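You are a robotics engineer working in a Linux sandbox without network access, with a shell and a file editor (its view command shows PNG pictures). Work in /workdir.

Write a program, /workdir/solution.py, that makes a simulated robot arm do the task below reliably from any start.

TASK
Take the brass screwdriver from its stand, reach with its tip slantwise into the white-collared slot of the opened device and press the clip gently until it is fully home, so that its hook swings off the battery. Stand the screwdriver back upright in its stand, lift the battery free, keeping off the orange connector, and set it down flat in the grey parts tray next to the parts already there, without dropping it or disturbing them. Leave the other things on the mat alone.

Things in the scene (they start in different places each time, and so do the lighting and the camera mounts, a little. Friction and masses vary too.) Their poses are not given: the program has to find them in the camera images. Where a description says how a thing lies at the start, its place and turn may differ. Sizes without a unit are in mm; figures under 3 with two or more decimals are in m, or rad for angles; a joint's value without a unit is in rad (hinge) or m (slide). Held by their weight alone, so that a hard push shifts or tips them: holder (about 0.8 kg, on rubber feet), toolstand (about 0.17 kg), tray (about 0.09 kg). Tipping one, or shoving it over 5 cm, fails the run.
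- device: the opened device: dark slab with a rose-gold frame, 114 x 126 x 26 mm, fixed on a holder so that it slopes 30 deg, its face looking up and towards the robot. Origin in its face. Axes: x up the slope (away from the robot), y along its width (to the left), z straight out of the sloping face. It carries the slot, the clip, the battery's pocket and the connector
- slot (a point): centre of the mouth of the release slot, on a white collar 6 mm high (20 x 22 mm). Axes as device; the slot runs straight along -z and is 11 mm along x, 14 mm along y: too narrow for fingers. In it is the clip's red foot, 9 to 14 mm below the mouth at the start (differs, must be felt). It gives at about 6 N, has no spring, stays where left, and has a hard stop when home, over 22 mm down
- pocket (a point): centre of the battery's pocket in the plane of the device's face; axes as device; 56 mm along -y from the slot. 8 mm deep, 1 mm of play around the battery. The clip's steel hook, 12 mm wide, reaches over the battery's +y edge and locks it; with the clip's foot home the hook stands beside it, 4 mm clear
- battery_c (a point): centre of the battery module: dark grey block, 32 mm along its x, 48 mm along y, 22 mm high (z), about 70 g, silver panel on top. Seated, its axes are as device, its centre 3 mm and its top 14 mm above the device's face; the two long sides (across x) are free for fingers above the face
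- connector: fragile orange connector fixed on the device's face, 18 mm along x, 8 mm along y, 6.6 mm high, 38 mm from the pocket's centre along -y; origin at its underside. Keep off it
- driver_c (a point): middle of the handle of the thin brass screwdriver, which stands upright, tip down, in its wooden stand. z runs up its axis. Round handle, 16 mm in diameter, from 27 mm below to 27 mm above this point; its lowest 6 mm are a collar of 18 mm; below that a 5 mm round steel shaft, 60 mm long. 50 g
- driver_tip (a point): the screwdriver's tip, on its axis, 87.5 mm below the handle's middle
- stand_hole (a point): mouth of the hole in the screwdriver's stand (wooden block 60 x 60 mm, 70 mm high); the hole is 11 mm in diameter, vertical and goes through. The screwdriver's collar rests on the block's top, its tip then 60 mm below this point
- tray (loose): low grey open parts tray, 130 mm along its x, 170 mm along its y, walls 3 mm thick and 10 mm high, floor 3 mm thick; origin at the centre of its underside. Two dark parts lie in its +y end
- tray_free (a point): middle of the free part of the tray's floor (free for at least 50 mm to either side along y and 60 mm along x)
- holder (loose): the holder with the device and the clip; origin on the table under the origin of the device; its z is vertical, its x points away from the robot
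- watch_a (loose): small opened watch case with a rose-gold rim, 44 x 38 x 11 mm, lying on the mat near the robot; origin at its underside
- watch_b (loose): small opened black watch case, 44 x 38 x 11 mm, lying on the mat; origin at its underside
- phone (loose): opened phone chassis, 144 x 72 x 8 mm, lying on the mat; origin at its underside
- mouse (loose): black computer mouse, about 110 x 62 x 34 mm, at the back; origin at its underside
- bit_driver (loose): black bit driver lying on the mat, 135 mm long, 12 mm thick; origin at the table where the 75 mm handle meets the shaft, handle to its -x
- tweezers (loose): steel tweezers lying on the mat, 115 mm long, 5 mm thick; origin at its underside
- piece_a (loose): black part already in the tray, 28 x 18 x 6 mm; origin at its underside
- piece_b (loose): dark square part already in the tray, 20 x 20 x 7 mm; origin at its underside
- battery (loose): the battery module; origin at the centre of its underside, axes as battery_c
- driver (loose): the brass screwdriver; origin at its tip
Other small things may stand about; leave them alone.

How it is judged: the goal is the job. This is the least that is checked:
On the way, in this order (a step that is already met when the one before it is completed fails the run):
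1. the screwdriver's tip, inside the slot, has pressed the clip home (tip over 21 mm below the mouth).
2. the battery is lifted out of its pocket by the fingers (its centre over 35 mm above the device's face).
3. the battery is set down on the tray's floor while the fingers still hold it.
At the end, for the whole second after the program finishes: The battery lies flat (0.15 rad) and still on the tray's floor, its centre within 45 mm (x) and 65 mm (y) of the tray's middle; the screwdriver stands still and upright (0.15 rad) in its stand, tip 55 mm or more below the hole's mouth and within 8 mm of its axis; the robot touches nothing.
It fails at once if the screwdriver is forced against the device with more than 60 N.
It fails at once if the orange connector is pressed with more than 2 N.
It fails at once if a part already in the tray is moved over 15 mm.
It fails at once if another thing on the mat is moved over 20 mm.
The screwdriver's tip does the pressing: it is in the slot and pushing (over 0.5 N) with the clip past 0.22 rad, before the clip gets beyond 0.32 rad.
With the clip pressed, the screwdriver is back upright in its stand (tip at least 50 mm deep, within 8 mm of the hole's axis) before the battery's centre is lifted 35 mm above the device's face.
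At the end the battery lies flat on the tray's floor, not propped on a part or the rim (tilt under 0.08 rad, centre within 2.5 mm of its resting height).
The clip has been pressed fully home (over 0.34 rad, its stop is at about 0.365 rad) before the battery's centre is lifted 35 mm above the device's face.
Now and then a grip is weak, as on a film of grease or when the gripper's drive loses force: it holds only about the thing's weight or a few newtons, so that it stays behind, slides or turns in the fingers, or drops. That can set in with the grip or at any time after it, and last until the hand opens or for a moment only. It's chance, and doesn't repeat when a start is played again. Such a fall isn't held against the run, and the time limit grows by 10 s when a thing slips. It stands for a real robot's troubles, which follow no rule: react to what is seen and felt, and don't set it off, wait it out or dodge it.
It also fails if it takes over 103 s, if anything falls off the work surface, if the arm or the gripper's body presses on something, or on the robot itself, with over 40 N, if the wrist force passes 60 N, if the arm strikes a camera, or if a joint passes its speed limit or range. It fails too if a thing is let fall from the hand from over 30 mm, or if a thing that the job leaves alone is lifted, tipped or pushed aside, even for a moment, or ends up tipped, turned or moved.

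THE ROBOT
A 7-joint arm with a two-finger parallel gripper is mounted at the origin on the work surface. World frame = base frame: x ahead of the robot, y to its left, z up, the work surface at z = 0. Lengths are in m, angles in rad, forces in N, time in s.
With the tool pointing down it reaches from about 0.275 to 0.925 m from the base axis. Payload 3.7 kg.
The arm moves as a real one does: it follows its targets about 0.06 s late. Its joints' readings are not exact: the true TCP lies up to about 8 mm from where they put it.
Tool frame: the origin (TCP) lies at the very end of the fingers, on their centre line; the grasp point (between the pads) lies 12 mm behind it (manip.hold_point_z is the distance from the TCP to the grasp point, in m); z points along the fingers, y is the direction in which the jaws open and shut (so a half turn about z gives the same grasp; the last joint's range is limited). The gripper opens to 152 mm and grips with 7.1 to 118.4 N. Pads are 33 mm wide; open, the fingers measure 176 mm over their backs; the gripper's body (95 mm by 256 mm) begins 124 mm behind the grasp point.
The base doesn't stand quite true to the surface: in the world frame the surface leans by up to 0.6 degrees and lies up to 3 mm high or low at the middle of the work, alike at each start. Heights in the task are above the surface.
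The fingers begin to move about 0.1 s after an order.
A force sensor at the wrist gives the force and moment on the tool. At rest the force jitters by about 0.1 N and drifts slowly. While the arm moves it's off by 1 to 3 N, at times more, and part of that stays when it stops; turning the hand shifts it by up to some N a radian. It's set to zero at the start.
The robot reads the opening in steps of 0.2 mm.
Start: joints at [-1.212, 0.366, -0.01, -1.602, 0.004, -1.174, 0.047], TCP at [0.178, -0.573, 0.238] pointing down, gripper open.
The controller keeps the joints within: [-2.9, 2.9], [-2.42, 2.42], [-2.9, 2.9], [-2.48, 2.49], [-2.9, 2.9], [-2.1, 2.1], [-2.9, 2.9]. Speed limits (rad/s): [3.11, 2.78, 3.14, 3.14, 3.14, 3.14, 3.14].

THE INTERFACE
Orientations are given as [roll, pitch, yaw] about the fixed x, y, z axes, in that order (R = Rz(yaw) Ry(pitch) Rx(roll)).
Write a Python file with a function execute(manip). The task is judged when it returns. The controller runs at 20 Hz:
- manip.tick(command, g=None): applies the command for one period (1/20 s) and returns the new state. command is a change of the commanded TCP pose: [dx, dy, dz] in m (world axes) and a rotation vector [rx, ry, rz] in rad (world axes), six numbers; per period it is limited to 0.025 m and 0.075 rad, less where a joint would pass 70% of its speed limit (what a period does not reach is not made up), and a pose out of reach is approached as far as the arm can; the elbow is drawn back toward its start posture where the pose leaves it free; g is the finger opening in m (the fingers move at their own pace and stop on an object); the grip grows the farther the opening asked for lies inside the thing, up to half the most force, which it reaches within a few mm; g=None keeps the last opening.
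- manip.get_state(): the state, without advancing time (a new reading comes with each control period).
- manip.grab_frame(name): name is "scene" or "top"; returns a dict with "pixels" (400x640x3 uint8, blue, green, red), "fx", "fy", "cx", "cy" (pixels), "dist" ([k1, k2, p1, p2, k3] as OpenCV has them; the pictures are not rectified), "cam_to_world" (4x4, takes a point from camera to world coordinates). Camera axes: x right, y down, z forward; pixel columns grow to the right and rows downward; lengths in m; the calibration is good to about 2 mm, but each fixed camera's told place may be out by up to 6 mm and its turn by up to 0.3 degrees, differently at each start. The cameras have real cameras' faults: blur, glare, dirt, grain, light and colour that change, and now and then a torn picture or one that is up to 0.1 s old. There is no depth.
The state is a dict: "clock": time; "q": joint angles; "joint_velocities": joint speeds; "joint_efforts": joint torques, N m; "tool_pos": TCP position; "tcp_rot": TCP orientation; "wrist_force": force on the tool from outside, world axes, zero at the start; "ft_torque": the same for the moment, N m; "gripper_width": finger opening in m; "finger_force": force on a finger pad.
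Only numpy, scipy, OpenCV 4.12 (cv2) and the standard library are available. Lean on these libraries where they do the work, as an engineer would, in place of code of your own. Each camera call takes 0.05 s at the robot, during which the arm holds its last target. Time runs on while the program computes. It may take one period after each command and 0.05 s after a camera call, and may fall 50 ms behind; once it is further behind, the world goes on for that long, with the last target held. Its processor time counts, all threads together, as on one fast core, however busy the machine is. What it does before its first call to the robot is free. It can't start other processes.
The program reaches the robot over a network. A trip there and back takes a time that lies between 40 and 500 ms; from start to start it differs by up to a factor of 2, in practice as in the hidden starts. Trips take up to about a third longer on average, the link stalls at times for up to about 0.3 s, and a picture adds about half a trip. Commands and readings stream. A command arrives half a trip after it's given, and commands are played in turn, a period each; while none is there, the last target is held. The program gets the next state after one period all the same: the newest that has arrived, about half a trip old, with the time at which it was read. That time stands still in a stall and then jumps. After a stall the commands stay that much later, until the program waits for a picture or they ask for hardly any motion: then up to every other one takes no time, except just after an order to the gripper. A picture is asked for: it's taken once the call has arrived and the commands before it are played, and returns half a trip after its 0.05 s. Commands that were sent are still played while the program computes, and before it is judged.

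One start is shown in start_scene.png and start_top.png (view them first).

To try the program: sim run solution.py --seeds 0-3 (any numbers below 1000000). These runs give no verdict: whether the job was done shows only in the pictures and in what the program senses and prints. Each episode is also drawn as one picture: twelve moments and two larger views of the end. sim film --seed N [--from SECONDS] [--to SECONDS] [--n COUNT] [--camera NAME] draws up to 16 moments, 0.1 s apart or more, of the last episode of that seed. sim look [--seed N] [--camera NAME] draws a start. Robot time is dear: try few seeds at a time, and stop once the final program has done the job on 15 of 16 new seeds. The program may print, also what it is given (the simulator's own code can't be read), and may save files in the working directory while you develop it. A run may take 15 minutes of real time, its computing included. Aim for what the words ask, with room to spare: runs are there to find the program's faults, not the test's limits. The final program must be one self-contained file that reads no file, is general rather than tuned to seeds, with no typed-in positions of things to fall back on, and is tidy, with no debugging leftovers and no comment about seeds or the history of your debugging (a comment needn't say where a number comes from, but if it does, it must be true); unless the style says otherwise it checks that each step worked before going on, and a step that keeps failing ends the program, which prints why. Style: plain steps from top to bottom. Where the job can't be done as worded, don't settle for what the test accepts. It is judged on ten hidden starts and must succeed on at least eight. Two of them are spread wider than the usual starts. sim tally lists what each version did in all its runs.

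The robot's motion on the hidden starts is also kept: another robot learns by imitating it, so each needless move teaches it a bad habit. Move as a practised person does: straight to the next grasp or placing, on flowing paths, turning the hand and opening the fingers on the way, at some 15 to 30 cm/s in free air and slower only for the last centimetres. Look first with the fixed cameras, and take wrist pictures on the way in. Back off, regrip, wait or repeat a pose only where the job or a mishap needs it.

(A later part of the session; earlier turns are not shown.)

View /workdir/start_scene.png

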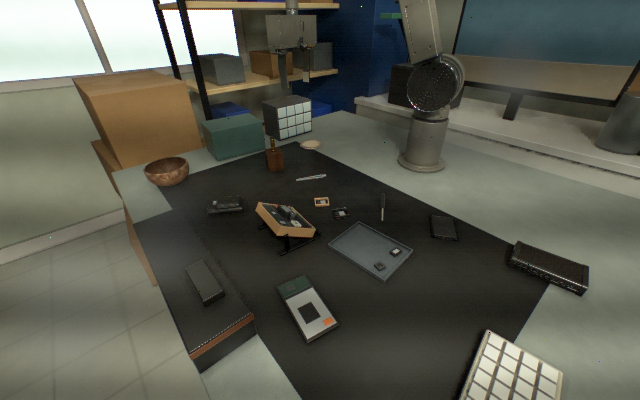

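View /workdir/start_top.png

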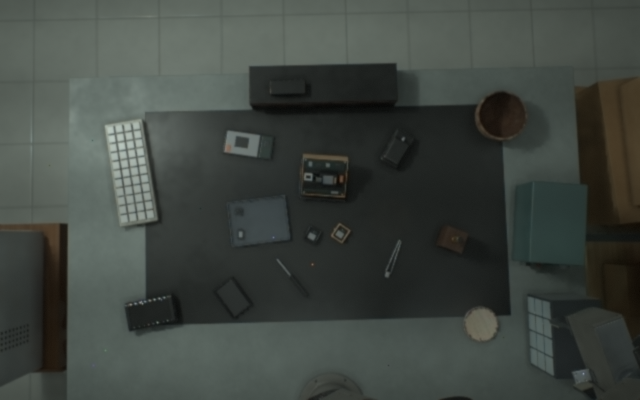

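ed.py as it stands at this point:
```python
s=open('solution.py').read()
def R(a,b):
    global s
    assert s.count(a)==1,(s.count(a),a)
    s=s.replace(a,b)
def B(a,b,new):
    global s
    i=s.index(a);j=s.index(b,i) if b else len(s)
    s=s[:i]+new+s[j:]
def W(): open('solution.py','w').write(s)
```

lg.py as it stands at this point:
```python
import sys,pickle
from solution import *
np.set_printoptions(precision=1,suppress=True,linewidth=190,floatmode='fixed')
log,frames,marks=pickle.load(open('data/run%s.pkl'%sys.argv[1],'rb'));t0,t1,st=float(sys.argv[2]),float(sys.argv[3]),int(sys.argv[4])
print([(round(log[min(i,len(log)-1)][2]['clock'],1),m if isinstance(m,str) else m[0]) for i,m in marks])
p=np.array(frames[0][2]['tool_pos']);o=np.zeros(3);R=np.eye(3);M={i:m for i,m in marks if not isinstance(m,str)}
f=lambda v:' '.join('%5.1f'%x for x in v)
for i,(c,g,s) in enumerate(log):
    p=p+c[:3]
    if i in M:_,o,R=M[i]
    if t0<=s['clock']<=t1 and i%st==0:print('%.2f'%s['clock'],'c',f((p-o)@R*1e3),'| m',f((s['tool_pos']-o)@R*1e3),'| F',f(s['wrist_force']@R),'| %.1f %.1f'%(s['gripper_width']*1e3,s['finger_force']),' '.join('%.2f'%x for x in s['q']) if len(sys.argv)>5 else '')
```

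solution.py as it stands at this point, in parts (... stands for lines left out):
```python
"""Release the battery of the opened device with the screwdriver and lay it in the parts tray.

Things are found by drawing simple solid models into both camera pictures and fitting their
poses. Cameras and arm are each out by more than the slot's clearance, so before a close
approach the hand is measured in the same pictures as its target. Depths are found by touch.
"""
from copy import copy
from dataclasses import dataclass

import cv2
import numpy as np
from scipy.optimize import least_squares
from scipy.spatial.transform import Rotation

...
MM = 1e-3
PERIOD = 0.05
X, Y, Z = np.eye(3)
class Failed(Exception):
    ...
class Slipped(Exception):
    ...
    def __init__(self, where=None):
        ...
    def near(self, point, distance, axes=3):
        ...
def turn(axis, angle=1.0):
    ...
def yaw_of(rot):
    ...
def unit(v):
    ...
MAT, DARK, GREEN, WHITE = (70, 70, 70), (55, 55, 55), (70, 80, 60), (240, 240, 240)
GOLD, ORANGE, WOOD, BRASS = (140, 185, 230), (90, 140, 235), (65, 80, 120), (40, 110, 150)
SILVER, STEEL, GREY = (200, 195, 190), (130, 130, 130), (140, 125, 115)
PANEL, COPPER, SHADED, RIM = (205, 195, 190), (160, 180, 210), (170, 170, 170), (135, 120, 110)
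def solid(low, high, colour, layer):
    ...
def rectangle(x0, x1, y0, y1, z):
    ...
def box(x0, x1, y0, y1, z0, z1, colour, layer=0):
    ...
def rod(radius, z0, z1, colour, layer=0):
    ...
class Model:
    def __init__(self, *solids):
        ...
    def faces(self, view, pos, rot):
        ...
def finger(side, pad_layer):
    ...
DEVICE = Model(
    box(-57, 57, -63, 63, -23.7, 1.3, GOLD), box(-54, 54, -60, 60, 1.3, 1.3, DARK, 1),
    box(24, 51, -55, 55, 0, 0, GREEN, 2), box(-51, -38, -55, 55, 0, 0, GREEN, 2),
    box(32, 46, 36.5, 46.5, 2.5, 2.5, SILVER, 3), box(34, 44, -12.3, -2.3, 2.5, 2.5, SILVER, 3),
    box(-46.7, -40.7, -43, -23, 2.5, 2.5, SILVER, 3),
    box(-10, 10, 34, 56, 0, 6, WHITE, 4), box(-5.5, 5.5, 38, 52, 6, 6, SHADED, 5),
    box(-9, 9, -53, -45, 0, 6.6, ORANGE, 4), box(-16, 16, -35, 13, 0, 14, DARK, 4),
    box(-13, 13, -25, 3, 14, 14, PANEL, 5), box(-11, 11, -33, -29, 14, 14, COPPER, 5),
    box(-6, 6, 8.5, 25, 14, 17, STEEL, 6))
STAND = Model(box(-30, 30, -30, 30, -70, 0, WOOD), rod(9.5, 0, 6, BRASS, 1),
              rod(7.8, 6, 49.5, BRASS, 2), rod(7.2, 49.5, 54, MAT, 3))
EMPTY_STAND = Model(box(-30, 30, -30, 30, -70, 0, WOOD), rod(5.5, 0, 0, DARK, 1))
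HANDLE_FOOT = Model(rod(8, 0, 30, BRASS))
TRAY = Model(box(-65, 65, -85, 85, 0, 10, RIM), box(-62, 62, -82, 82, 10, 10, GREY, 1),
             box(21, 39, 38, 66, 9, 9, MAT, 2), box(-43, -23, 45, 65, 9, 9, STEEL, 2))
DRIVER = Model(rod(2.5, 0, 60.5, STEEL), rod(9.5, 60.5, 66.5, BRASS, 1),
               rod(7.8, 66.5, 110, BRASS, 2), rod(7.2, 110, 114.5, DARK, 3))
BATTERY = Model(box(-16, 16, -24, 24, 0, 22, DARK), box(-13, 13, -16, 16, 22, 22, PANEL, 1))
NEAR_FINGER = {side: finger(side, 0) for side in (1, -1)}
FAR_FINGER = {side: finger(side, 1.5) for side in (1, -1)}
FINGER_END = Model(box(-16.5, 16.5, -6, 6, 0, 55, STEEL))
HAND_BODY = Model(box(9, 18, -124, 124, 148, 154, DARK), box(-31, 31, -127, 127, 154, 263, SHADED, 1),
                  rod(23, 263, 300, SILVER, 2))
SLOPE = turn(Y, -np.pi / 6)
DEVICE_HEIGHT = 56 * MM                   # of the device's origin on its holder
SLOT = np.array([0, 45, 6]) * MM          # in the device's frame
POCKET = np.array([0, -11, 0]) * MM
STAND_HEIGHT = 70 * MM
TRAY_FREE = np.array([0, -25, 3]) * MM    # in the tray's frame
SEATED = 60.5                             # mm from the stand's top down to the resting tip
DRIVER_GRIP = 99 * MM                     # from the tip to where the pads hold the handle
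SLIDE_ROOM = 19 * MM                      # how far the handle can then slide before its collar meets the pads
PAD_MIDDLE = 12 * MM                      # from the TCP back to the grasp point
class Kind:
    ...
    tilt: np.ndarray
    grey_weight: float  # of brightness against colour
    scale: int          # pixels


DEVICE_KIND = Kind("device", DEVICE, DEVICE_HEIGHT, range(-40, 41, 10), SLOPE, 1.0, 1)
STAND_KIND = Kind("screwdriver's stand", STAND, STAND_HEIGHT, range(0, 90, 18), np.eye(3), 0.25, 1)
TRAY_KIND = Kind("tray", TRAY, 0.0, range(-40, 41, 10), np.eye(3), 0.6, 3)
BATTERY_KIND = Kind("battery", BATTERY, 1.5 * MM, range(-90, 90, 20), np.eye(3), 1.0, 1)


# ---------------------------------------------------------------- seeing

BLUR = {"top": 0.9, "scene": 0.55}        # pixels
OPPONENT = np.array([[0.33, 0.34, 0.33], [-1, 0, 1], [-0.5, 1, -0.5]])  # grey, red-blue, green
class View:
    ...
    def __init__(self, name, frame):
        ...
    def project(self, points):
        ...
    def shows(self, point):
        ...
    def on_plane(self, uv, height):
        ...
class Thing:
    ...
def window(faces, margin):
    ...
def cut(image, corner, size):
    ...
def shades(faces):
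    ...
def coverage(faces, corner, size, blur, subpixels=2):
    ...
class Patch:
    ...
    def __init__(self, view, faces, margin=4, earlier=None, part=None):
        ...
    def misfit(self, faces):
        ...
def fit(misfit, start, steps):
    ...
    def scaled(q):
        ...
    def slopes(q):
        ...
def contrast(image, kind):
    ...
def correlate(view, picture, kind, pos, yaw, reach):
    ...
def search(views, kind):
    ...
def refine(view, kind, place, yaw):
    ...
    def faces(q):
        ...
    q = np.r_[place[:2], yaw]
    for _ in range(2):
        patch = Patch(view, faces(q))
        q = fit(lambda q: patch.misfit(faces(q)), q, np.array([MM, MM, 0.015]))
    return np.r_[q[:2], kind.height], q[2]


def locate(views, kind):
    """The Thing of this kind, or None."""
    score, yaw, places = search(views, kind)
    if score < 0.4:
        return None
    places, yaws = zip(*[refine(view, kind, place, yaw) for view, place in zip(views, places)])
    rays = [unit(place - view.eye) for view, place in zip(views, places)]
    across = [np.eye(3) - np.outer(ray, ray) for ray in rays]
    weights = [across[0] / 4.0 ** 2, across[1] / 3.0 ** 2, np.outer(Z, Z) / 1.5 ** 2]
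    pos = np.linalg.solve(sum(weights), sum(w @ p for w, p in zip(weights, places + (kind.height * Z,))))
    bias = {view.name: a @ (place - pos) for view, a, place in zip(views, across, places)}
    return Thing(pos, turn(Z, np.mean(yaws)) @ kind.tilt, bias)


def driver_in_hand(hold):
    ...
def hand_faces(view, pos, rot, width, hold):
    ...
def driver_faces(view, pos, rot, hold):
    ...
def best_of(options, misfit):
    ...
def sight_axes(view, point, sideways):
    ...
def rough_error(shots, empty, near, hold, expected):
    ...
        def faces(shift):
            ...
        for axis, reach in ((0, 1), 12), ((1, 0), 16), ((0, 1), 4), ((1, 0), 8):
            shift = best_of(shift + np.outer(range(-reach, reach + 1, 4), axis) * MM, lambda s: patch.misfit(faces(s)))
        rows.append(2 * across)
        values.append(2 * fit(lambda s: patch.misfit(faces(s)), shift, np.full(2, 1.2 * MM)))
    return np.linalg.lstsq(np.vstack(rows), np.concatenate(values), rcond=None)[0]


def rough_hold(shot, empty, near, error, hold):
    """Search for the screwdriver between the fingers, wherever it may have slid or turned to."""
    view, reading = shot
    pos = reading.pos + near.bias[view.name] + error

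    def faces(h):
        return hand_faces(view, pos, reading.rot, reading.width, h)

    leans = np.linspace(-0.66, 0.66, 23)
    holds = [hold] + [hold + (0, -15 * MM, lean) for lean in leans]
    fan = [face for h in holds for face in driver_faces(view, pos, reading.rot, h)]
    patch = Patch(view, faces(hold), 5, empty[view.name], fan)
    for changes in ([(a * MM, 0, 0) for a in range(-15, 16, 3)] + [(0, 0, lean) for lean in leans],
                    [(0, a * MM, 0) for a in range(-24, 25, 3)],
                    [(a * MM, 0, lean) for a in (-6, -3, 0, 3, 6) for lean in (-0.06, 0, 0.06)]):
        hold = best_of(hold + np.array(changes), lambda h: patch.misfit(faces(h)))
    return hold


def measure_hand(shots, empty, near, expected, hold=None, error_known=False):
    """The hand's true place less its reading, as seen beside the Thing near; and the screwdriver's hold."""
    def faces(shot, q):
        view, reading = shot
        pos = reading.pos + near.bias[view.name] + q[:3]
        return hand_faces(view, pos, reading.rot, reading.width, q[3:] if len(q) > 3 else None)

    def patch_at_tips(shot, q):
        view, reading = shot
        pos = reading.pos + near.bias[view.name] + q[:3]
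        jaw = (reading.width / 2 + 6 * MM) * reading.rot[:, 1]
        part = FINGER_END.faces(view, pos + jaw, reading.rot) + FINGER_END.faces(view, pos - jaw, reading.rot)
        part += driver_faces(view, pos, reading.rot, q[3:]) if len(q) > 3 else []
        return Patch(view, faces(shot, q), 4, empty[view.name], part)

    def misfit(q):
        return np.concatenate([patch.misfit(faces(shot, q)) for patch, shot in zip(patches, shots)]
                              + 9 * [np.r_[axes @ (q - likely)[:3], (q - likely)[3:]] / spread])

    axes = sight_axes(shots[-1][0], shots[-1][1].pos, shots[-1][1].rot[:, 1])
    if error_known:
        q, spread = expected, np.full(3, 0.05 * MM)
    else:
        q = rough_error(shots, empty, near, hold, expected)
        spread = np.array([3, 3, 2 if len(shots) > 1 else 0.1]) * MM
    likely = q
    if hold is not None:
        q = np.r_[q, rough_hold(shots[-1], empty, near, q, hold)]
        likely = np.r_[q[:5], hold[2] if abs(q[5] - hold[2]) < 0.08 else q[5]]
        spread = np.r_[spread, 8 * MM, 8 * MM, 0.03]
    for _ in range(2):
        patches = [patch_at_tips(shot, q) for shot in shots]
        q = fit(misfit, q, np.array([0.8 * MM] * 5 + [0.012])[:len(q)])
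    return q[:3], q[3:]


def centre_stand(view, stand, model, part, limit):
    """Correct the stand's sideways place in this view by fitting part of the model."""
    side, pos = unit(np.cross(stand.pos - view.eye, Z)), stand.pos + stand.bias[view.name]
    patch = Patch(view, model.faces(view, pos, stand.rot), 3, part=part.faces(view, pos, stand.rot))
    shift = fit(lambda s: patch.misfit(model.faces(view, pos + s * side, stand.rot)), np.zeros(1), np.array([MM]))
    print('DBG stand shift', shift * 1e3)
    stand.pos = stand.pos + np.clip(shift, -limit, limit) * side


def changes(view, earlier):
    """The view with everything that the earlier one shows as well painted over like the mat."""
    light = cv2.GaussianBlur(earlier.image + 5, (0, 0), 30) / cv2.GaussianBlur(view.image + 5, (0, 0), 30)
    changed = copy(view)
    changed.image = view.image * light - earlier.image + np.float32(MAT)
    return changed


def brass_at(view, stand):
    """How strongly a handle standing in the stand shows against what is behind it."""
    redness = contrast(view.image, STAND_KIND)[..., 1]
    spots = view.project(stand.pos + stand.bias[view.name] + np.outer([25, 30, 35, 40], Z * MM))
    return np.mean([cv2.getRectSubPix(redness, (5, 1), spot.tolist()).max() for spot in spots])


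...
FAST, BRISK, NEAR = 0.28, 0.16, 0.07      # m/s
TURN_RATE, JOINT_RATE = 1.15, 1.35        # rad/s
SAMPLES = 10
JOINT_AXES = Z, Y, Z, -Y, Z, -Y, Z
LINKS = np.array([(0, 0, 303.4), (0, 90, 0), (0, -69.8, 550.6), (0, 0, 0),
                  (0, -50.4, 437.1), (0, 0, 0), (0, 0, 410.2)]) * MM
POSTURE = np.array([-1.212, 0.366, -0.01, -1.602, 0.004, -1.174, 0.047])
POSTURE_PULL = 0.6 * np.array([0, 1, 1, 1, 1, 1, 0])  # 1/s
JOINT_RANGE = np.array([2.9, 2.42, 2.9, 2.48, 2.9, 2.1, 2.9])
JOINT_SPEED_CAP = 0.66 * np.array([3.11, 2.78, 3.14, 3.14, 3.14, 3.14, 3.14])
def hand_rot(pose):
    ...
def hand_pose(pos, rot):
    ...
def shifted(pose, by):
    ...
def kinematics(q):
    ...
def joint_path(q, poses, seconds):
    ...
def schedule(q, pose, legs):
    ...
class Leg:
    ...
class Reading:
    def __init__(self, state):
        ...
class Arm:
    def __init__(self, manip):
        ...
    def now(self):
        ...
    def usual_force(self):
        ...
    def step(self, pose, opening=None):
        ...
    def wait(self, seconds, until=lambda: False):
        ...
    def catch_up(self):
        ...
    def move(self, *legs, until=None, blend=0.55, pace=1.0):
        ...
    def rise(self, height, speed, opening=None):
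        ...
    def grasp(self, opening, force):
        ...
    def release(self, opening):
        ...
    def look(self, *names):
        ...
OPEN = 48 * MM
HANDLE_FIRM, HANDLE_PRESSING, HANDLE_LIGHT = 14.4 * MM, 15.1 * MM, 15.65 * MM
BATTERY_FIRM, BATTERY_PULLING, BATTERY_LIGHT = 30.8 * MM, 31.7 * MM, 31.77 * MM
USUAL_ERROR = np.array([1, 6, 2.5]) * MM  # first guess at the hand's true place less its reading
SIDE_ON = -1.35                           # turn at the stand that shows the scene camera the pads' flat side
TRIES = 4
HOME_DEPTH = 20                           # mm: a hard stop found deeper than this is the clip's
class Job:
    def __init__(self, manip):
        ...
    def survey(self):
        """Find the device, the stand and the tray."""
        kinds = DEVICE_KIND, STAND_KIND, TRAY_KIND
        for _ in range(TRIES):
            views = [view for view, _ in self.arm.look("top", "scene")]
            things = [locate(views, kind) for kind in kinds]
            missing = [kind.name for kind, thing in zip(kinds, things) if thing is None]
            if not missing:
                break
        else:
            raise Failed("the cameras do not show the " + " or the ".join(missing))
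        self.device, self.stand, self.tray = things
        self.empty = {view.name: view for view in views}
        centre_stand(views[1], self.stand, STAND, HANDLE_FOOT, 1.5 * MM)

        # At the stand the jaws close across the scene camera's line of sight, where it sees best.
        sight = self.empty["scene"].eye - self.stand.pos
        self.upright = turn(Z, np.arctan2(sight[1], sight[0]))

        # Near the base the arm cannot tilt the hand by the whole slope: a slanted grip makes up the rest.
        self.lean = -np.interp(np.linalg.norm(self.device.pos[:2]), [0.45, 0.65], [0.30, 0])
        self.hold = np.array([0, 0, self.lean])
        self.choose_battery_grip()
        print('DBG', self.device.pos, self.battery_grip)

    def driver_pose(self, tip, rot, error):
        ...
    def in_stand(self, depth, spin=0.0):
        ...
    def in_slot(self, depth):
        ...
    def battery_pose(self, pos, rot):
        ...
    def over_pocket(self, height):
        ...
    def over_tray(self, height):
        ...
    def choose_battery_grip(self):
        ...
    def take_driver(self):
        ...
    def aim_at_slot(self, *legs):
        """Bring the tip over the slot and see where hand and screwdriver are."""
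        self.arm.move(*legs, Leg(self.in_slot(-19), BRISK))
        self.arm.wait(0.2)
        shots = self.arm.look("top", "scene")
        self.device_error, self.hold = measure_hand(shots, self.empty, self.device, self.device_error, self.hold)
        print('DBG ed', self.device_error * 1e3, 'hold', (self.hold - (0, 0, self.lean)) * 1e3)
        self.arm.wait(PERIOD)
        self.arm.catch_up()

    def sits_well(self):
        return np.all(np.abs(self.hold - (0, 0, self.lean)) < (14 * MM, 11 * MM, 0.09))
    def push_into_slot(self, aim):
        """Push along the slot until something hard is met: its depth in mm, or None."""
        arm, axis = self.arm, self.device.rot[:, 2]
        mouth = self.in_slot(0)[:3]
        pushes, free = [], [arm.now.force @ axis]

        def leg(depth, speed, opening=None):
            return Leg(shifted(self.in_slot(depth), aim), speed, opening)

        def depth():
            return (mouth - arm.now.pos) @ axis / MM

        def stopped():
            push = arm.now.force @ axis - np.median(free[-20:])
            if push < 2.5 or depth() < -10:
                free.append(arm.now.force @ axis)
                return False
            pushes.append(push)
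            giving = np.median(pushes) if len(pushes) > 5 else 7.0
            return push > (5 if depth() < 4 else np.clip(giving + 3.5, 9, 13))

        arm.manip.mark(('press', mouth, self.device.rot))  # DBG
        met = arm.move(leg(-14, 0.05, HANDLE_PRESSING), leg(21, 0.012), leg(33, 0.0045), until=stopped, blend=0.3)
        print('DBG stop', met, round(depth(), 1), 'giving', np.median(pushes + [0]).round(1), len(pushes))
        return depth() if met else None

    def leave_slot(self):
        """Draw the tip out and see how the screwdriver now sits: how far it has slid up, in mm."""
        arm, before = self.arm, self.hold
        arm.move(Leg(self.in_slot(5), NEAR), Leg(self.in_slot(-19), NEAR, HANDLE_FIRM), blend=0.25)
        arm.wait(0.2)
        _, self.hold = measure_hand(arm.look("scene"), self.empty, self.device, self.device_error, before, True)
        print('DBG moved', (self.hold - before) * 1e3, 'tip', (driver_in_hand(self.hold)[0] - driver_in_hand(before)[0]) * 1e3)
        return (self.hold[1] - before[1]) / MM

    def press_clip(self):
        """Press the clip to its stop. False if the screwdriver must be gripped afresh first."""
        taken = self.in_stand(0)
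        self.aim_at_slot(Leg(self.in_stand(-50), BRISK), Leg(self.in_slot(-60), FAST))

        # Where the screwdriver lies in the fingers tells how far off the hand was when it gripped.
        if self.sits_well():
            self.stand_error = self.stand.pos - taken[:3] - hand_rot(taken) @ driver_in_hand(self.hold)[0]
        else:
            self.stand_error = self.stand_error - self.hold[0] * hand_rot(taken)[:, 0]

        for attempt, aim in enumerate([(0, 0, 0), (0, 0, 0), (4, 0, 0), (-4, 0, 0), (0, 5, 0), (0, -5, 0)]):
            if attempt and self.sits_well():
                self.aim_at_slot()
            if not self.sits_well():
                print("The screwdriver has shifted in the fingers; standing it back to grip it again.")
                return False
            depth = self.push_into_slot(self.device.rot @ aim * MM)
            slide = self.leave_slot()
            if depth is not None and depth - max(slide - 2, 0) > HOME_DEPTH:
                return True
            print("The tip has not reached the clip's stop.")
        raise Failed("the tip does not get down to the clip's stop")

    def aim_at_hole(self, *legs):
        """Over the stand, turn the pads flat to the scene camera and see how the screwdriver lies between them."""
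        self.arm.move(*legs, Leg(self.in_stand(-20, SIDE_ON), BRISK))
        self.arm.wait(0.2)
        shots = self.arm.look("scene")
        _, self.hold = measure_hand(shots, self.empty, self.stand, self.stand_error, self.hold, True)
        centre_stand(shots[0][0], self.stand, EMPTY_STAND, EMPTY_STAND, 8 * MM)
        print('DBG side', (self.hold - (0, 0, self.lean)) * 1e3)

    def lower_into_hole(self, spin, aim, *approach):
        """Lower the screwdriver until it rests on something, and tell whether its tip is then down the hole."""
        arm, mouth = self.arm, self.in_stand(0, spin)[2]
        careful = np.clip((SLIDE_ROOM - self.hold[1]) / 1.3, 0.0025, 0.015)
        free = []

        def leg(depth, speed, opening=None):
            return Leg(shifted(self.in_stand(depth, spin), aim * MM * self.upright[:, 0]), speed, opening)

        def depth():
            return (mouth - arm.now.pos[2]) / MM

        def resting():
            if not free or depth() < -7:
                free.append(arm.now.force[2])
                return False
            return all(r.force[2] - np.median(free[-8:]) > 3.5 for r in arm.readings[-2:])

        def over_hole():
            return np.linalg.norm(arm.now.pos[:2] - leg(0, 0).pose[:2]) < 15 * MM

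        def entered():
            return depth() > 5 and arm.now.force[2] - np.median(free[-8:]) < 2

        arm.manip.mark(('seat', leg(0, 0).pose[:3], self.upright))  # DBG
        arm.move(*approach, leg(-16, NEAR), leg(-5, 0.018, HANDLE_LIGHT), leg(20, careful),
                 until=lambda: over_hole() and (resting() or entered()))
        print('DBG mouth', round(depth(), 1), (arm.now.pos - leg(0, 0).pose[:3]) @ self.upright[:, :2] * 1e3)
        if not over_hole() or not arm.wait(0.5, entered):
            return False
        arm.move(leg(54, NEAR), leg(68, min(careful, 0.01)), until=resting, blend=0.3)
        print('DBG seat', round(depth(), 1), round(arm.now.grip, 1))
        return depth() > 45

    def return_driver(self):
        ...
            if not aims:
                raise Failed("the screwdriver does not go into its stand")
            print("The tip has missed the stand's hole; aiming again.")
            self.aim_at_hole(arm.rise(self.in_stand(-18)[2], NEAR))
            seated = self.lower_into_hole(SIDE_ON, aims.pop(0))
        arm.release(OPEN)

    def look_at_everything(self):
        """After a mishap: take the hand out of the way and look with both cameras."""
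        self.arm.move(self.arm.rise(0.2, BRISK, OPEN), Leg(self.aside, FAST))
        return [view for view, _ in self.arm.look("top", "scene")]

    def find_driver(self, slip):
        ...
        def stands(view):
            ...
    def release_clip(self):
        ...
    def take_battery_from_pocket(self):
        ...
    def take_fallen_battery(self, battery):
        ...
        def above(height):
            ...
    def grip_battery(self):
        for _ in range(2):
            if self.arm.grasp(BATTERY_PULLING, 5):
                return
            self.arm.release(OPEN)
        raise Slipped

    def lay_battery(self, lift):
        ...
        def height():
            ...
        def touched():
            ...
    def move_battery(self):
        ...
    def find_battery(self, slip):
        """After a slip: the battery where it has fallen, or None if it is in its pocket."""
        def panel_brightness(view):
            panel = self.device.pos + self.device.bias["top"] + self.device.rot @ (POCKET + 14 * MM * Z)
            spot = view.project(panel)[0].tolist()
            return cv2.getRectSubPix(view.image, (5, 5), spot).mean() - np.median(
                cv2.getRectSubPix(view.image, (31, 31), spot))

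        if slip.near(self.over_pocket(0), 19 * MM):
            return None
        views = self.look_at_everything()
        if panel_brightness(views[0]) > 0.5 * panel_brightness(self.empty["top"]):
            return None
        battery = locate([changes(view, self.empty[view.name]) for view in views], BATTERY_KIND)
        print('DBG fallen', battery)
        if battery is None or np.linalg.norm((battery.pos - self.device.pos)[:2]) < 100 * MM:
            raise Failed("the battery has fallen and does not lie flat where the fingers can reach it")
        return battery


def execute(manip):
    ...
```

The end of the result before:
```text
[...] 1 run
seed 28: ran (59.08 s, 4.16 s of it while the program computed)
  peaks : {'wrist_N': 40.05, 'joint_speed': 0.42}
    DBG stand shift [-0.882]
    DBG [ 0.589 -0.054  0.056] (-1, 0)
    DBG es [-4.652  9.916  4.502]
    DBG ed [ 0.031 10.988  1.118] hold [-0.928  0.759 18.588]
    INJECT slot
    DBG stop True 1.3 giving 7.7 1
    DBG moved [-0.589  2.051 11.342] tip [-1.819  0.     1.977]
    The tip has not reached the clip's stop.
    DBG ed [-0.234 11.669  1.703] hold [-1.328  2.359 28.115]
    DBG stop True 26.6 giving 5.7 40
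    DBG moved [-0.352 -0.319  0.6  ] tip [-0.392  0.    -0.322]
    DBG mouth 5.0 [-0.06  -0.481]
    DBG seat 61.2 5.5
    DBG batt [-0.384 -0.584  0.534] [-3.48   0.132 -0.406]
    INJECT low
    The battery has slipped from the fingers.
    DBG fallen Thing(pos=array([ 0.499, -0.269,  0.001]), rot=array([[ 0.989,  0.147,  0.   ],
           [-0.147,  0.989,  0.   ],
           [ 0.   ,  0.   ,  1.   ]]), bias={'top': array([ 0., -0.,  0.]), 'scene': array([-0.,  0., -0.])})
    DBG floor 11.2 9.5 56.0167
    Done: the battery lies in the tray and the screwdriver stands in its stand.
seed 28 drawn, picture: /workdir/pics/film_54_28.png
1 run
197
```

```bash
cd /workdir; export OPENBLAS_NUM_THREADS=1; cat > t14.py <<'E'
import pickle
from solution import *
exec(open('ov.py').read().split('T=[]')[0])
T=[]
for sd,ks in((26,(7,8,9,10,11)),(27,(5,6,7))):
    log,frames,marks=pickle.load(open('data/run%s.pkl'%sd,'rb'));S=[(View(n,f),Reading(s)) for n,f,s,i in frames];print([(n,round(s['clock'])) for n,f,s,i in frames])
    T+=[tile(S[k][0],S[k][1].pos-.05*S[k][1].rot[:,2],[],.08) for k in ks]
C=[changes(S[-2+i][0],S[i][0]).image for i in(0,1)]
cv2.imwrite('z.png',np.vstack([np.hstack(T[:4]),np.hstack(T[4:]),np.hstack([S[-2][0].image]+C).clip(0,255)]).astype('u1'))
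E
python3 t14.py; python3 lg.py 26 40.5 52 8;  python3 lg.py 27 26 31 8
```

View /workdir/z.png

```text
[('top', 0), ('scene', 1), ('scene', 6), ('scene', 10), ('scene', 11), ('top', 17), ('scene', 18), ('scene', 24), ('scene', 32), ('scene', 36), ('scene', 41), ('scene', 48)]
[('top', 0), ('scene', 1), ('scene', 6), ('top', 12), ('scene', 13), ('scene', 22), ('scene', 24), ('scene', 30), ('top', 36), ('scene', 37), ('scene', 44), ('top', 60), ('scene', 61)]
[(6.3, 'grasp'), (11.9, 'grasp'), (18.4, 'press'), (24.7, 'seat'), (31.9, 'seat'), (36.6, 'seat'), (41.3, 'seat'), (47.8, 'seat')]
41.31 c   3.3   2.8  32.1 | m   3.1   2.6  32.6 | F  -0.0   0.1  -0.5 | 15.9 5.9 
41.71 c   0.6   0.5  17.8 | m   3.3   2.5  33.3 | F   0.3   0.3  -0.0 | 15.9 5.9 
42.12 c  -0.0  -0.0   8.6 | m   3.4  -0.2  23.6 | F   0.1   0.4  -0.8 | 15.9 5.9 
42.50 c  -0.0  -0.0   4.5 | m   1.5   0.3  10.3 | F   0.8   1.1  12.1 | 15.9 5.8 
42.92 c  -0.0  -0.0   3.5 | m   1.7  -0.5   6.9 | F   0.6   1.0  12.9 | 15.7 5.8 
43.28 c  -0.0  -0.0   2.5 | m   1.6  -0.5   6.0 | F   0.2   1.2  12.9 | 15.7 5.8 
43.73 c  -0.0  -0.0   1.5 | m   1.6  -0.5   4.9 | F   0.5   0.6  12.5 | 15.9 5.9 
44.12 c  -0.0  -0.0   0.5 | m   1.6  -0.5   3.9 | F   0.2   0.7  12.5 | 15.9 5.9 
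44.51 c  -0.0  -0.0  -0.5 | m   1.6  -0.5   2.9 | F   0.2   1.1  12.3 | 15.9 5.9 
44.87 c  -0.0  -0.0  -1.5 | m   1.6  -0.5   2.1 | F   1.0   1.0  12.8 | 15.9 6.0 
45.33 c  -0.0  -0.0  -2.5 | m   1.7  -1.0   1.4 | F   0.4   1.4  15.9 | 15.9 6.8 
45.73 c  -0.0  -0.0  -3.0 | m   2.2  -1.4   0.9 | F   0.9   1.2  16.5 | 15.9 8.9 
46.12 c  -0.0  -0.0  -2.8 | m   2.0  -1.2   0.5 | F   0.7   1.2  20.2 | 15.9 10.9 
46.48 c   1.0  -0.0  13.4 | m   1.6  -1.8   0.5 | F   1.6   2.2  20.2 | 15.9 12.0 
46.92 c   4.0  -0.0  20.0 | m  -3.4   0.4   9.0 | F   0.2   0.0  -0.8 | 15.9 9.1 
48.01 c  -7.5   3.0  30.0 | m  -9.5   2.9  33.3 | F   0.2   0.6  -0.6 | 15.9 9.1 
48.42 c  -0.2   0.1  14.0 | m  -6.8   2.5  33.9 | F  -0.1   0.6   0.6 | 15.9 9.1 
48.77 c  -0.0  -0.0   6.8 | m  -0.3   0.6  14.4 | F   0.4   0.9  -1.1 | 15.9 9.1 
49.17 c  -0.0  -0.0   4.2 | m   2.1  -2.3  12.4 | F  -4.7   1.0  38.6 | 15.9 18.7 
49.62 c  -0.0  -0.0   3.2 | m   2.8  -3.8  11.3 | F  -5.5   0.3  42.4 | 16.2 22.8 
49.98 c  -0.0  -0.0   2.2 | m   3.1  -4.2  11.1 | F  -6.5  -0.4  45.9 | 16.2 24.1 
50.36 c  -0.0  -0.0   1.2 | m   3.3  -4.6  10.8 | F  -7.4  -0.7  51.0 | 16.2 25.4 
50.83 c  -0.0  -0.0   0.2 | m   3.6  -5.7  10.4 | F  -8.2  -1.8  55.0 | 16.3 26.3 
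51.22 c  -0.0  -0.0  -0.8 | m   4.0  -6.1  10.0 | F  -9.1  -3.1  57.6 | 16.3 29.2 
51.60 c  -0.0  -0.0  -1.8 | m   4.3  -6.3   9.9 | F -10.3  -3.1  58.0 | 16.3 30.0 
[(7.2, 'grasp'), (13.7, 'press'), (24.7, 'seat'), (30.8, 'grasp'), (37.3, 'press'), (44.2, 'seat'), (52.7, 'batt')]
26.01 c  -0.0  -0.0 -59.7 | m  -0.4  -0.5 -56.4 | F   0.2   0.1  -0.6 | 15.2 35.3 
26.37 c  -0.0  -0.0 -63.7 | m  -0.8  -0.3 -60.9 | F   0.4   0.7  -0.9 | 15.2 35.3 
26.78 c  -0.0  -0.0 -67.6 | m  -1.0  -0.3 -65.3 | F   0.5   0.8  -0.6 | 15.2 35.3 
27.21 c  -0.0  -0.0 -68.0 | m  -0.3  -0.4 -67.1 | F   0.9   1.0  -0.5 | 15.2 35.3 
27.62 c  -0.0  -0.0 -67.3 | m  -0.2  -0.4 -67.2 | F   0.7   0.8  -0.5 | 15.2 35.3 
28.02 c  -0.0   0.0 -66.9 | m   0.2  -0.6 -66.5 | F   0.9   1.1   0.3 | 24.3 0.0 
28.39 c  -0.2   0.9 -56.5 | m  -0.2  -0.6 -66.4 | F   0.4   0.9   0.1 | 48.0 0.0 
28.81 c  -0.5   2.2 -42.3 | m   2.2  -0.6 -56.7 | F  -0.0   1.4  -0.4 | 48.0 0.0 
29.20 c  -0.8   3.4 -28.6 | m   2.1   0.9 -42.5 | F   0.8   3.0  -0.7 | 48.0 0.0 
29.61 c  -0.8   3.6 -25.3 | m   1.9   2.4 -28.2 | F  -0.5   2.6  -0.1 | 48.0 0.0
```

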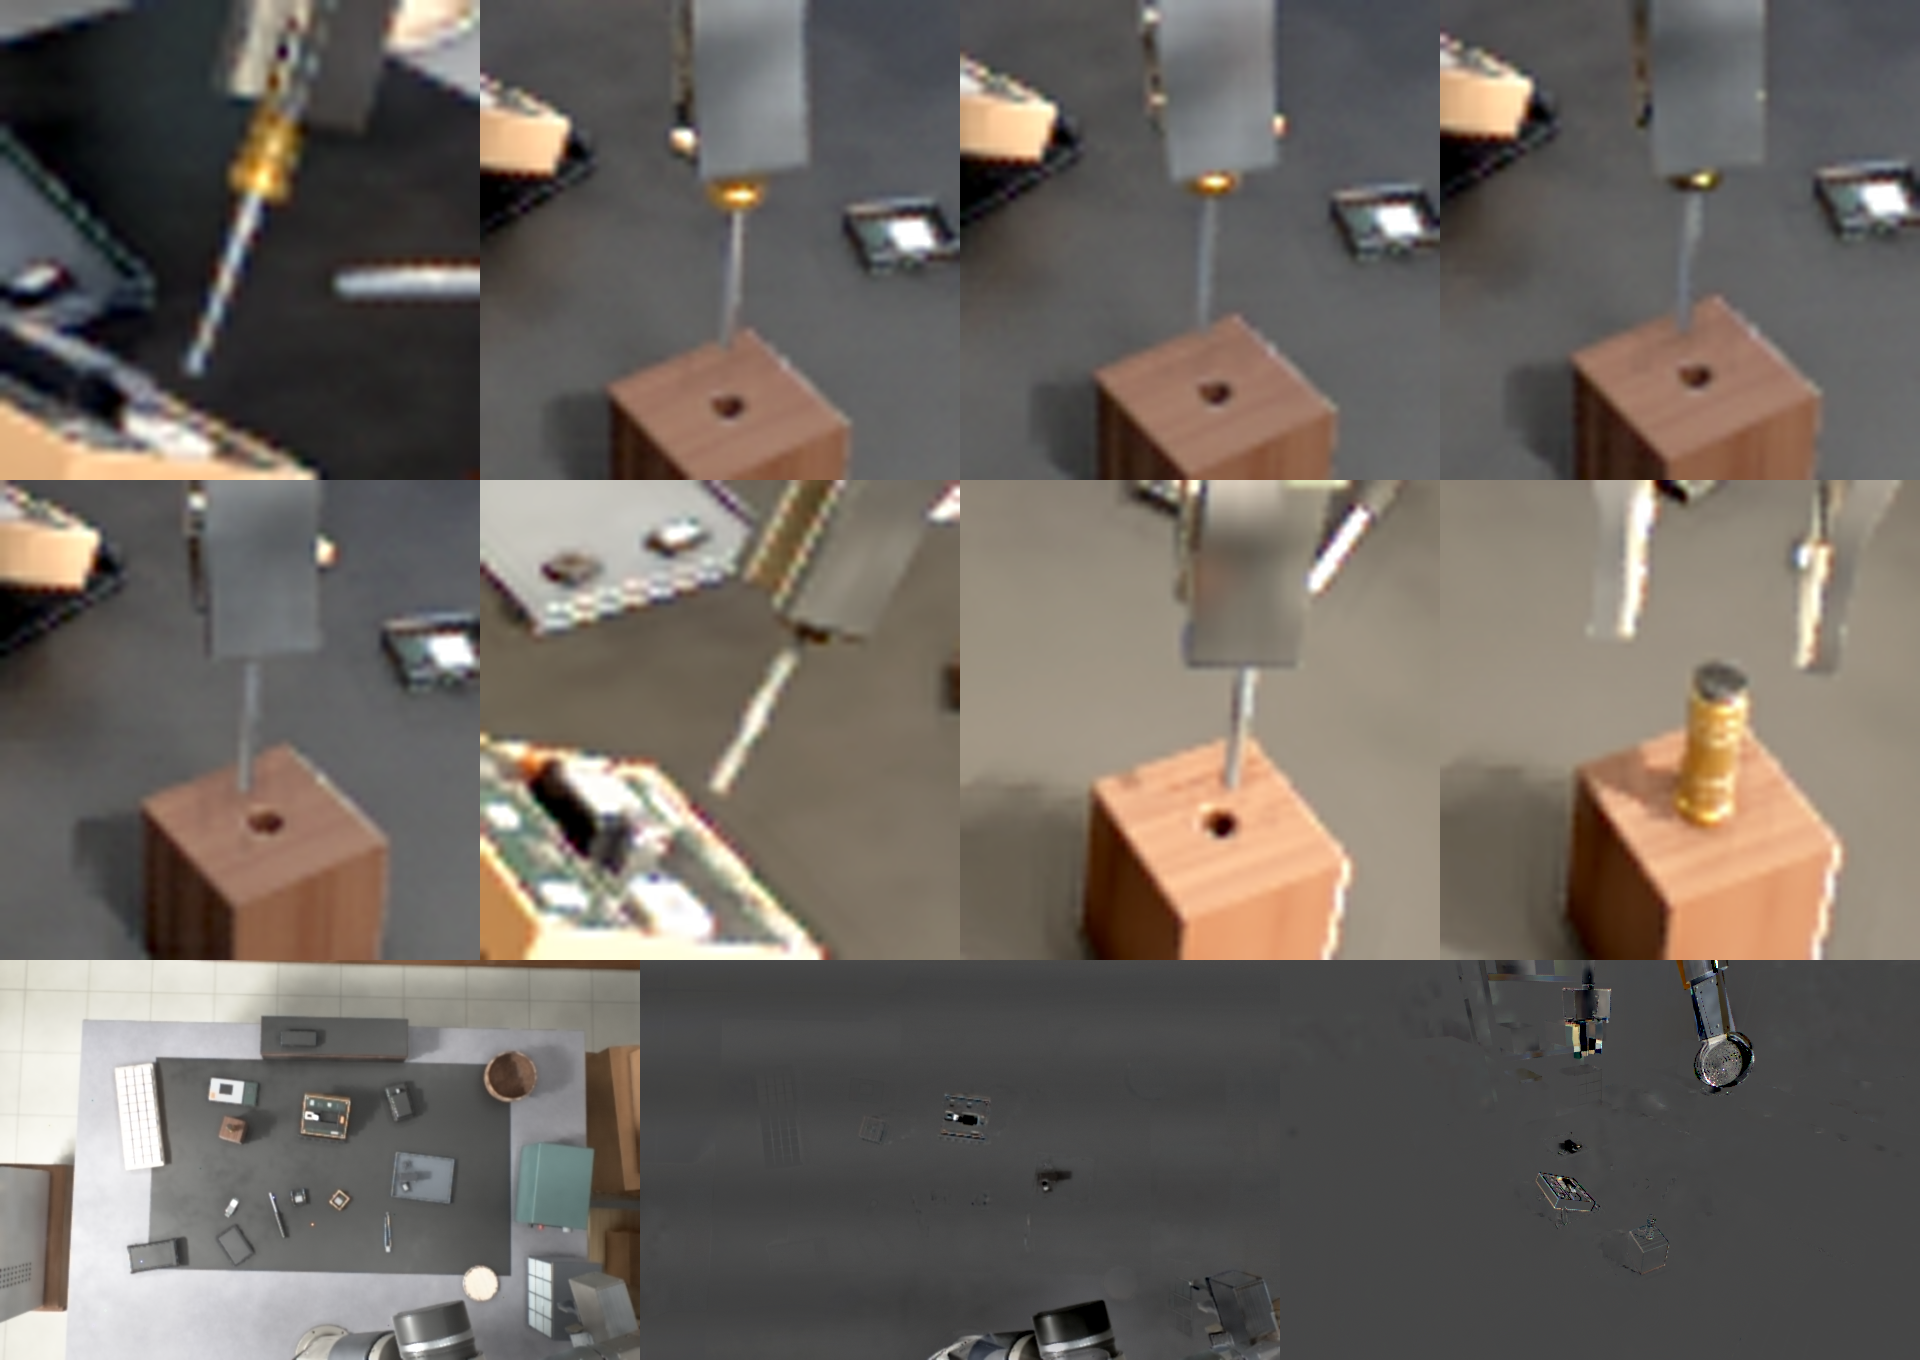

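```bash
cd /workdir; export OPENBLAS_NUM_THREADS=1; python3 - <<'E'
from ed import *
R("def rough_hold(shot, empty, near, error, hold):","def rough_hold(shot, empty, near, error, hold, slide_known):")
R("[(0, a * MM, 0) for a in range(-24, 25, 3)],","[(0, 0, 0)] if slide_known else [(0, a * MM - hold[1], 0) for a in range(-24, 28, 3)],")
R("hold=None, error_known=False):","hold=None, error_known=False, slide_known=False):")
R("near, q, hold)]","near, q, hold, slide_known)]")
R("np.r_[spread, 8 * MM, 8 * MM, 0.03]","np.r_[spread, 8 * MM, (0.05 if slide_known else 8) * MM, 0.03]")
B("def centre_stand","def changes",'''def centre_on_handle(view, stand):
    """Correct the stand's sideways place by the handle, which shadows disturb less than the block."""
    side, pos = unit(np.cross(stand.pos - view.eye, Z)), stand.pos + stand.bias[view.name]
    patch = Patch(view, STAND.faces(view, pos, stand.rot), 3, part=HANDLE_FOOT.faces(view, pos, stand.rot))
    shift = fit(lambda s: patch.misfit(STAND.faces(view, pos + s * side, stand.rot)), np.zeros(1), np.array([MM]))
    stand.pos = stand.pos + np.clip(shift, -1.5 * MM, 1.5 * MM) * side


def follow(view, thing, kind):
    """Update the place of a thing that may have been nudged by a few mm."""
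    seen = view.on_plane(view.project(thing.pos + thing.bias[view.name])[0], kind.height)
    shift = refine(view, kind, seen, yaw_of(thing.rot))[0] - seen
    print('DBG follow', kind.name, shift * 1e3)
    thing.pos = thing.pos + np.clip(shift, -10 * MM, 10 * MM)


def without_handle(view, stand):
    """The view with the standing screwdriver painted out."""
    mask = np.zeros(view.image.shape[:2], np.uint8)
    for outline, _ in WHOLE_HANDLE.faces(view, stand.pos + stand.bias[view.name], stand.rot):
        cv2.fillConvexPoly(mask, np.rint(outline).astype(np.int32), 1)
    painted = copy(view)
    painted.image = np.float32(cv2.inpaint(np.uint8(view.image), cv2.dilate(mask, None), 3, cv2.INPAINT_TELEA))
    return painted


''')
R("HANDLE_FOOT = ","WHOLE_HANDLE = Model(rod(10, 0, 54, BRASS))\nHANDLE_FOOT = ")
R("centre_stand(views[1], self.stand, STAND, HANDLE_FOOT, 1.5 * MM)","centre_on_handle(views[1], self.stand)")
R('TRAY_KIND = ','EMPTY_STAND_KIND = replace(STAND_KIND, model=EMPTY_STAND)\nTRAY_KIND = ')
R("import dataclass","import dataclass, replace")
B("def changes","def brass_at",'''def changes(view, earlier, centre, radius):
    """The view with all painted over like the mat, except what is new within radius of centre."""
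    light = cv2.GaussianBlur(earlier.image + 5, (0, 0), 30) / cv2.GaussianBlur(view.image + 5, (0, 0), 30)
    rim = [centre * (1, 1, 0) + radius * turn(Z, angle)[:, 0] for angle in np.arange(16) * np.pi / 8]
    mask = cv2.fillConvexPoly(np.zeros_like(view.image), np.int32(view.project(rim)), (1, 1, 1))
    changed = copy(view)
    changed.image = (view.image * light - earlier.image) * mask + np.float32(MAT)
    return changed


''')
R("def locate(views, kind):","def locate(views, kind, least_score=0.4):");R("score < 0.4:","score < least_score:")
B('        _, self.hold = measure_hand(shots, self.empty, self.stand',"        print('DBG side'",'''        behind = {"scene": without_handle(self.empty["scene"], self.stand)}
        _, self.hold = measure_hand(shots, behind, self.stand, self.stand_error, self.hold,
                                    error_known=True, slide_known=True)
        follow(shots[0][0], self.stand, EMPTY_STAND_KIND)
''')
R("self.device_error, before, True)","self.device_error, before,\n                                    error_known=True)")
R("        self.arm.catch_up()\n\n    def sits","        self.arm.catch_up()\n        return shots\n\n    def sits")
R("                self.aim_at_slot()\n","                top_view, _ = self.aim_at_slot()[0]\n                follow(top_view, self.device, DEVICE_KIND)\n")
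R("leg(21, 0.012), leg(33, 0.0045)","leg(21.5, 0.012), leg(33, 0.004)")
B("    def lower_into_hole","    def look_at_everything",'''    def lower_into_hole(self, spin, aim, speed, *approach):
        """Lower the screwdriver until it rests on something, and tell whether its tip is then down the hole."""
        arm = self.arm
        mouth = shifted(self.in_stand(0, spin), aim * MM * self.upright[:, 0])
        speed = np.clip((SLIDE_ROOM - self.hold[1]) / 1.3, 0.0025, speed)
        free = []

        def leg(depth, speed, opening=None):
            return Leg(shifted(mouth, -depth * MM * Z), speed, opening)

        def depth():
            return (mouth[2] - arm.now.pos[2]) / MM

        def push(reading):
            return reading.force[2] - np.median(free[-10:])

        def over_hole():
            return np.linalg.norm(arm.now.pos[:2] - mouth[:2]) < 15 * MM

        def resting():
            if len(free) < 5 or depth() < -3 and push(arm.now) < 2.5:
                free.append(arm.now.force[2])
            return all(push(r) > (3.5 if depth() > -12 else 6) for r in arm.readings[-2:])

        def entered():
            return depth() > 4 and push(arm.now) < 2

        arm.manip.mark(('seat', leg(0, 0).pose[:3], self.upright))  # DBG
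        arm.move(*approach, leg(-16, NEAR, HANDLE_LIGHT), leg(-4, 0.018), leg(20, speed),
                 until=lambda: over_hole() and (resting() or entered()))
        print('DBG mouth', round(depth(), 1), (arm.now.pos - leg(0, 0).pose[:3]) @ self.upright[:, :2] * 1e3)
        if not over_hole():
            raise Failed("the arm does not get over the stand")
        if not arm.wait(0.8, entered):
            self.hold = self.hold + (0, depth() * MM, 0)  # the tip is on the block: that tells the slide
            return False
        arm.move(leg(54, NEAR), leg(68, min(speed, 0.01)), until=resting, blend=0.3)
        print('DBG seat', round(depth(), 1), round(arm.now.grip, 1))
        if depth() < 25:
            self.hold = self.hold + (0, depth() * MM, 0)
        return depth() > 45

    def return_driver(self):
        """Stand the screwdriver back in its stand and let go."""
        arm, away = self.arm, Leg(self.in_slot(-60), BRISK)
        if self.sits_well():
            seated = self.lower_into_hole(0, 0, 0.015, away, Leg(self.in_stand(-50), FAST))
        else:
            self.aim_at_hole(away, Leg(self.in_stand(-50, SIDE_ON), FAST))
            seated = self.lower_into_hole(SIDE_ON, 0, 0.008)
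        aims = [0, 4, -4, 8, -8]  # mm along the line of sight, which the camera cannot judge
        while not seated:
            if not aims:
                raise Failed("the screwdriver does not go into its stand")
            print("The tip has missed the stand's hole; aiming again.")
            self.aim_at_hole(arm.rise(self.in_stand(-18)[2], NEAR))
            seated = self.lower_into_hole(SIDE_ON, aims.pop(0), 0.005)
        arm.release(OPEN)

''')
R("        battery = locate([changes(view, self.empty[view.name]) for view in views], BATTERY_KIND)\n","""        centre = self.device.pos if slip.where is None else slip.where
        changed = [changes(view, self.empty[view.name], centre, 0.2) for view in views]
        battery = locate(changed, BATTERY_KIND, least_score=0.5)
""")
R("            self.arm.release(OPEN)\n        raise Slipped\n","            self.arm.release(OPEN)\n        raise Slipped()\n")
W()
E
cat > t15.py <<'E'
import pickle
from solution import *
np.set_printoptions(precision=1,suppress=True)
for sd in(8,13,18,22,23,24,25,26,27,28):
    log,frames,marks=pickle.load(open('data/run%s.pkl'%sd,'rb'));V=[View(n,f) for n,f,s,i in frames];st=locate(V[:2],STAND_KIND);dv=locate(V[:2],DEVICE_KIND);print(sd,st.pos)
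    for k in((7,8,9,10,11) if sd==26 else (5,)):follow(V[k],copy(st),EMPTY_STAND_KIND)
    for v in V[2:]:
        if v.name=='top':follow(v,copy(dv),DEVICE_KIND)
    if sd>26:
        t=locate(V[:2],TRAY_KIND);print(search([changes(V[-2+i],V[i],t.pos,.2) for i in(0,1)],BATTERY_KIND))
E
python3 t15.py
```

```text
8 [ 0.4 -0.3  0.1]
DBG follow screwdriver's stand [-0.3  0.4  0. ]
DBG follow device [-0.  0. -0.]
13 [0.6 0.3 0.1]
DBG follow screwdriver's stand [0.3 0.2 0. ]
DBG follow device [-0.  0. -0.]
18 [0.6 0.2 0.1]
DBG follow screwdriver's stand [0.5 0.2 0. ]
DBG follow device [ 0.2  0.  -0. ]
22 [0.5 0.2 0.1]
DBG follow screwdriver's stand [0.4 0.3 0. ]
DBG follow device [-0.2  0.1 -0. ]
23 [0.6 0.3 0.1]
DBG follow screwdriver's stand [-0.6  0.2  0. ]
DBG follow device [ 0.  0. -0.]
24 [ 0.5 -0.2  0.1]
DBG follow screwdriver's stand [0.  0.1 0. ]
DBG follow device [-0.  0. -0.]
25 [ 0.5 -0.4  0.1]
DBG follow screwdriver's stand [0.6 1.6 0. ]
DBG follow device [-0.1 -0.1 -0. ]
26 [0.6 0.1 0.1]
DBG follow screwdriver's stand [0.2 0.7 0. ]
DBG follow screwdriver's stand [0.2 0.5 0. ]
DBG follow screwdriver's stand [0.2 0.4 0. ]
DBG follow screwdriver's stand [0.2 0.5 0. ]
DBG follow screwdriver's stand [-2.  -0.6  0. ]
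DBG follow device [-0. -0. -0.]
27 [0.6 0.3 0.1]
DBG follow screwdriver's stand [-0.3  0.5  0. ]
DBG follow device [-0.1 -0.  -0. ]
DBG follow device [-0.2 -0.  -0. ]
DBG follow device [ 2.1 -0.3 -0. ]
(np.float32(0.38629976), np.float64(-1.5707963267948966), [array([ 0.4, -0.1,  0. ]), array([ 0.4, -0.1,  0. ])])
28 [0.5 0.4 0.1]
DBG follow screwdriver's stand [-0.   0.4  0. ]
DBG follow device [-0.  0. -0.]
DBG follow device [-0.  0. -0.]
DBG follow device [ 1. -1. -0.]
(np.float32(0.65417635), np.float64(-0.17453292519943295), [array([ 0.5, -0.3,  0. ]), array([ 0.5, -0.3,  0. ])])
```

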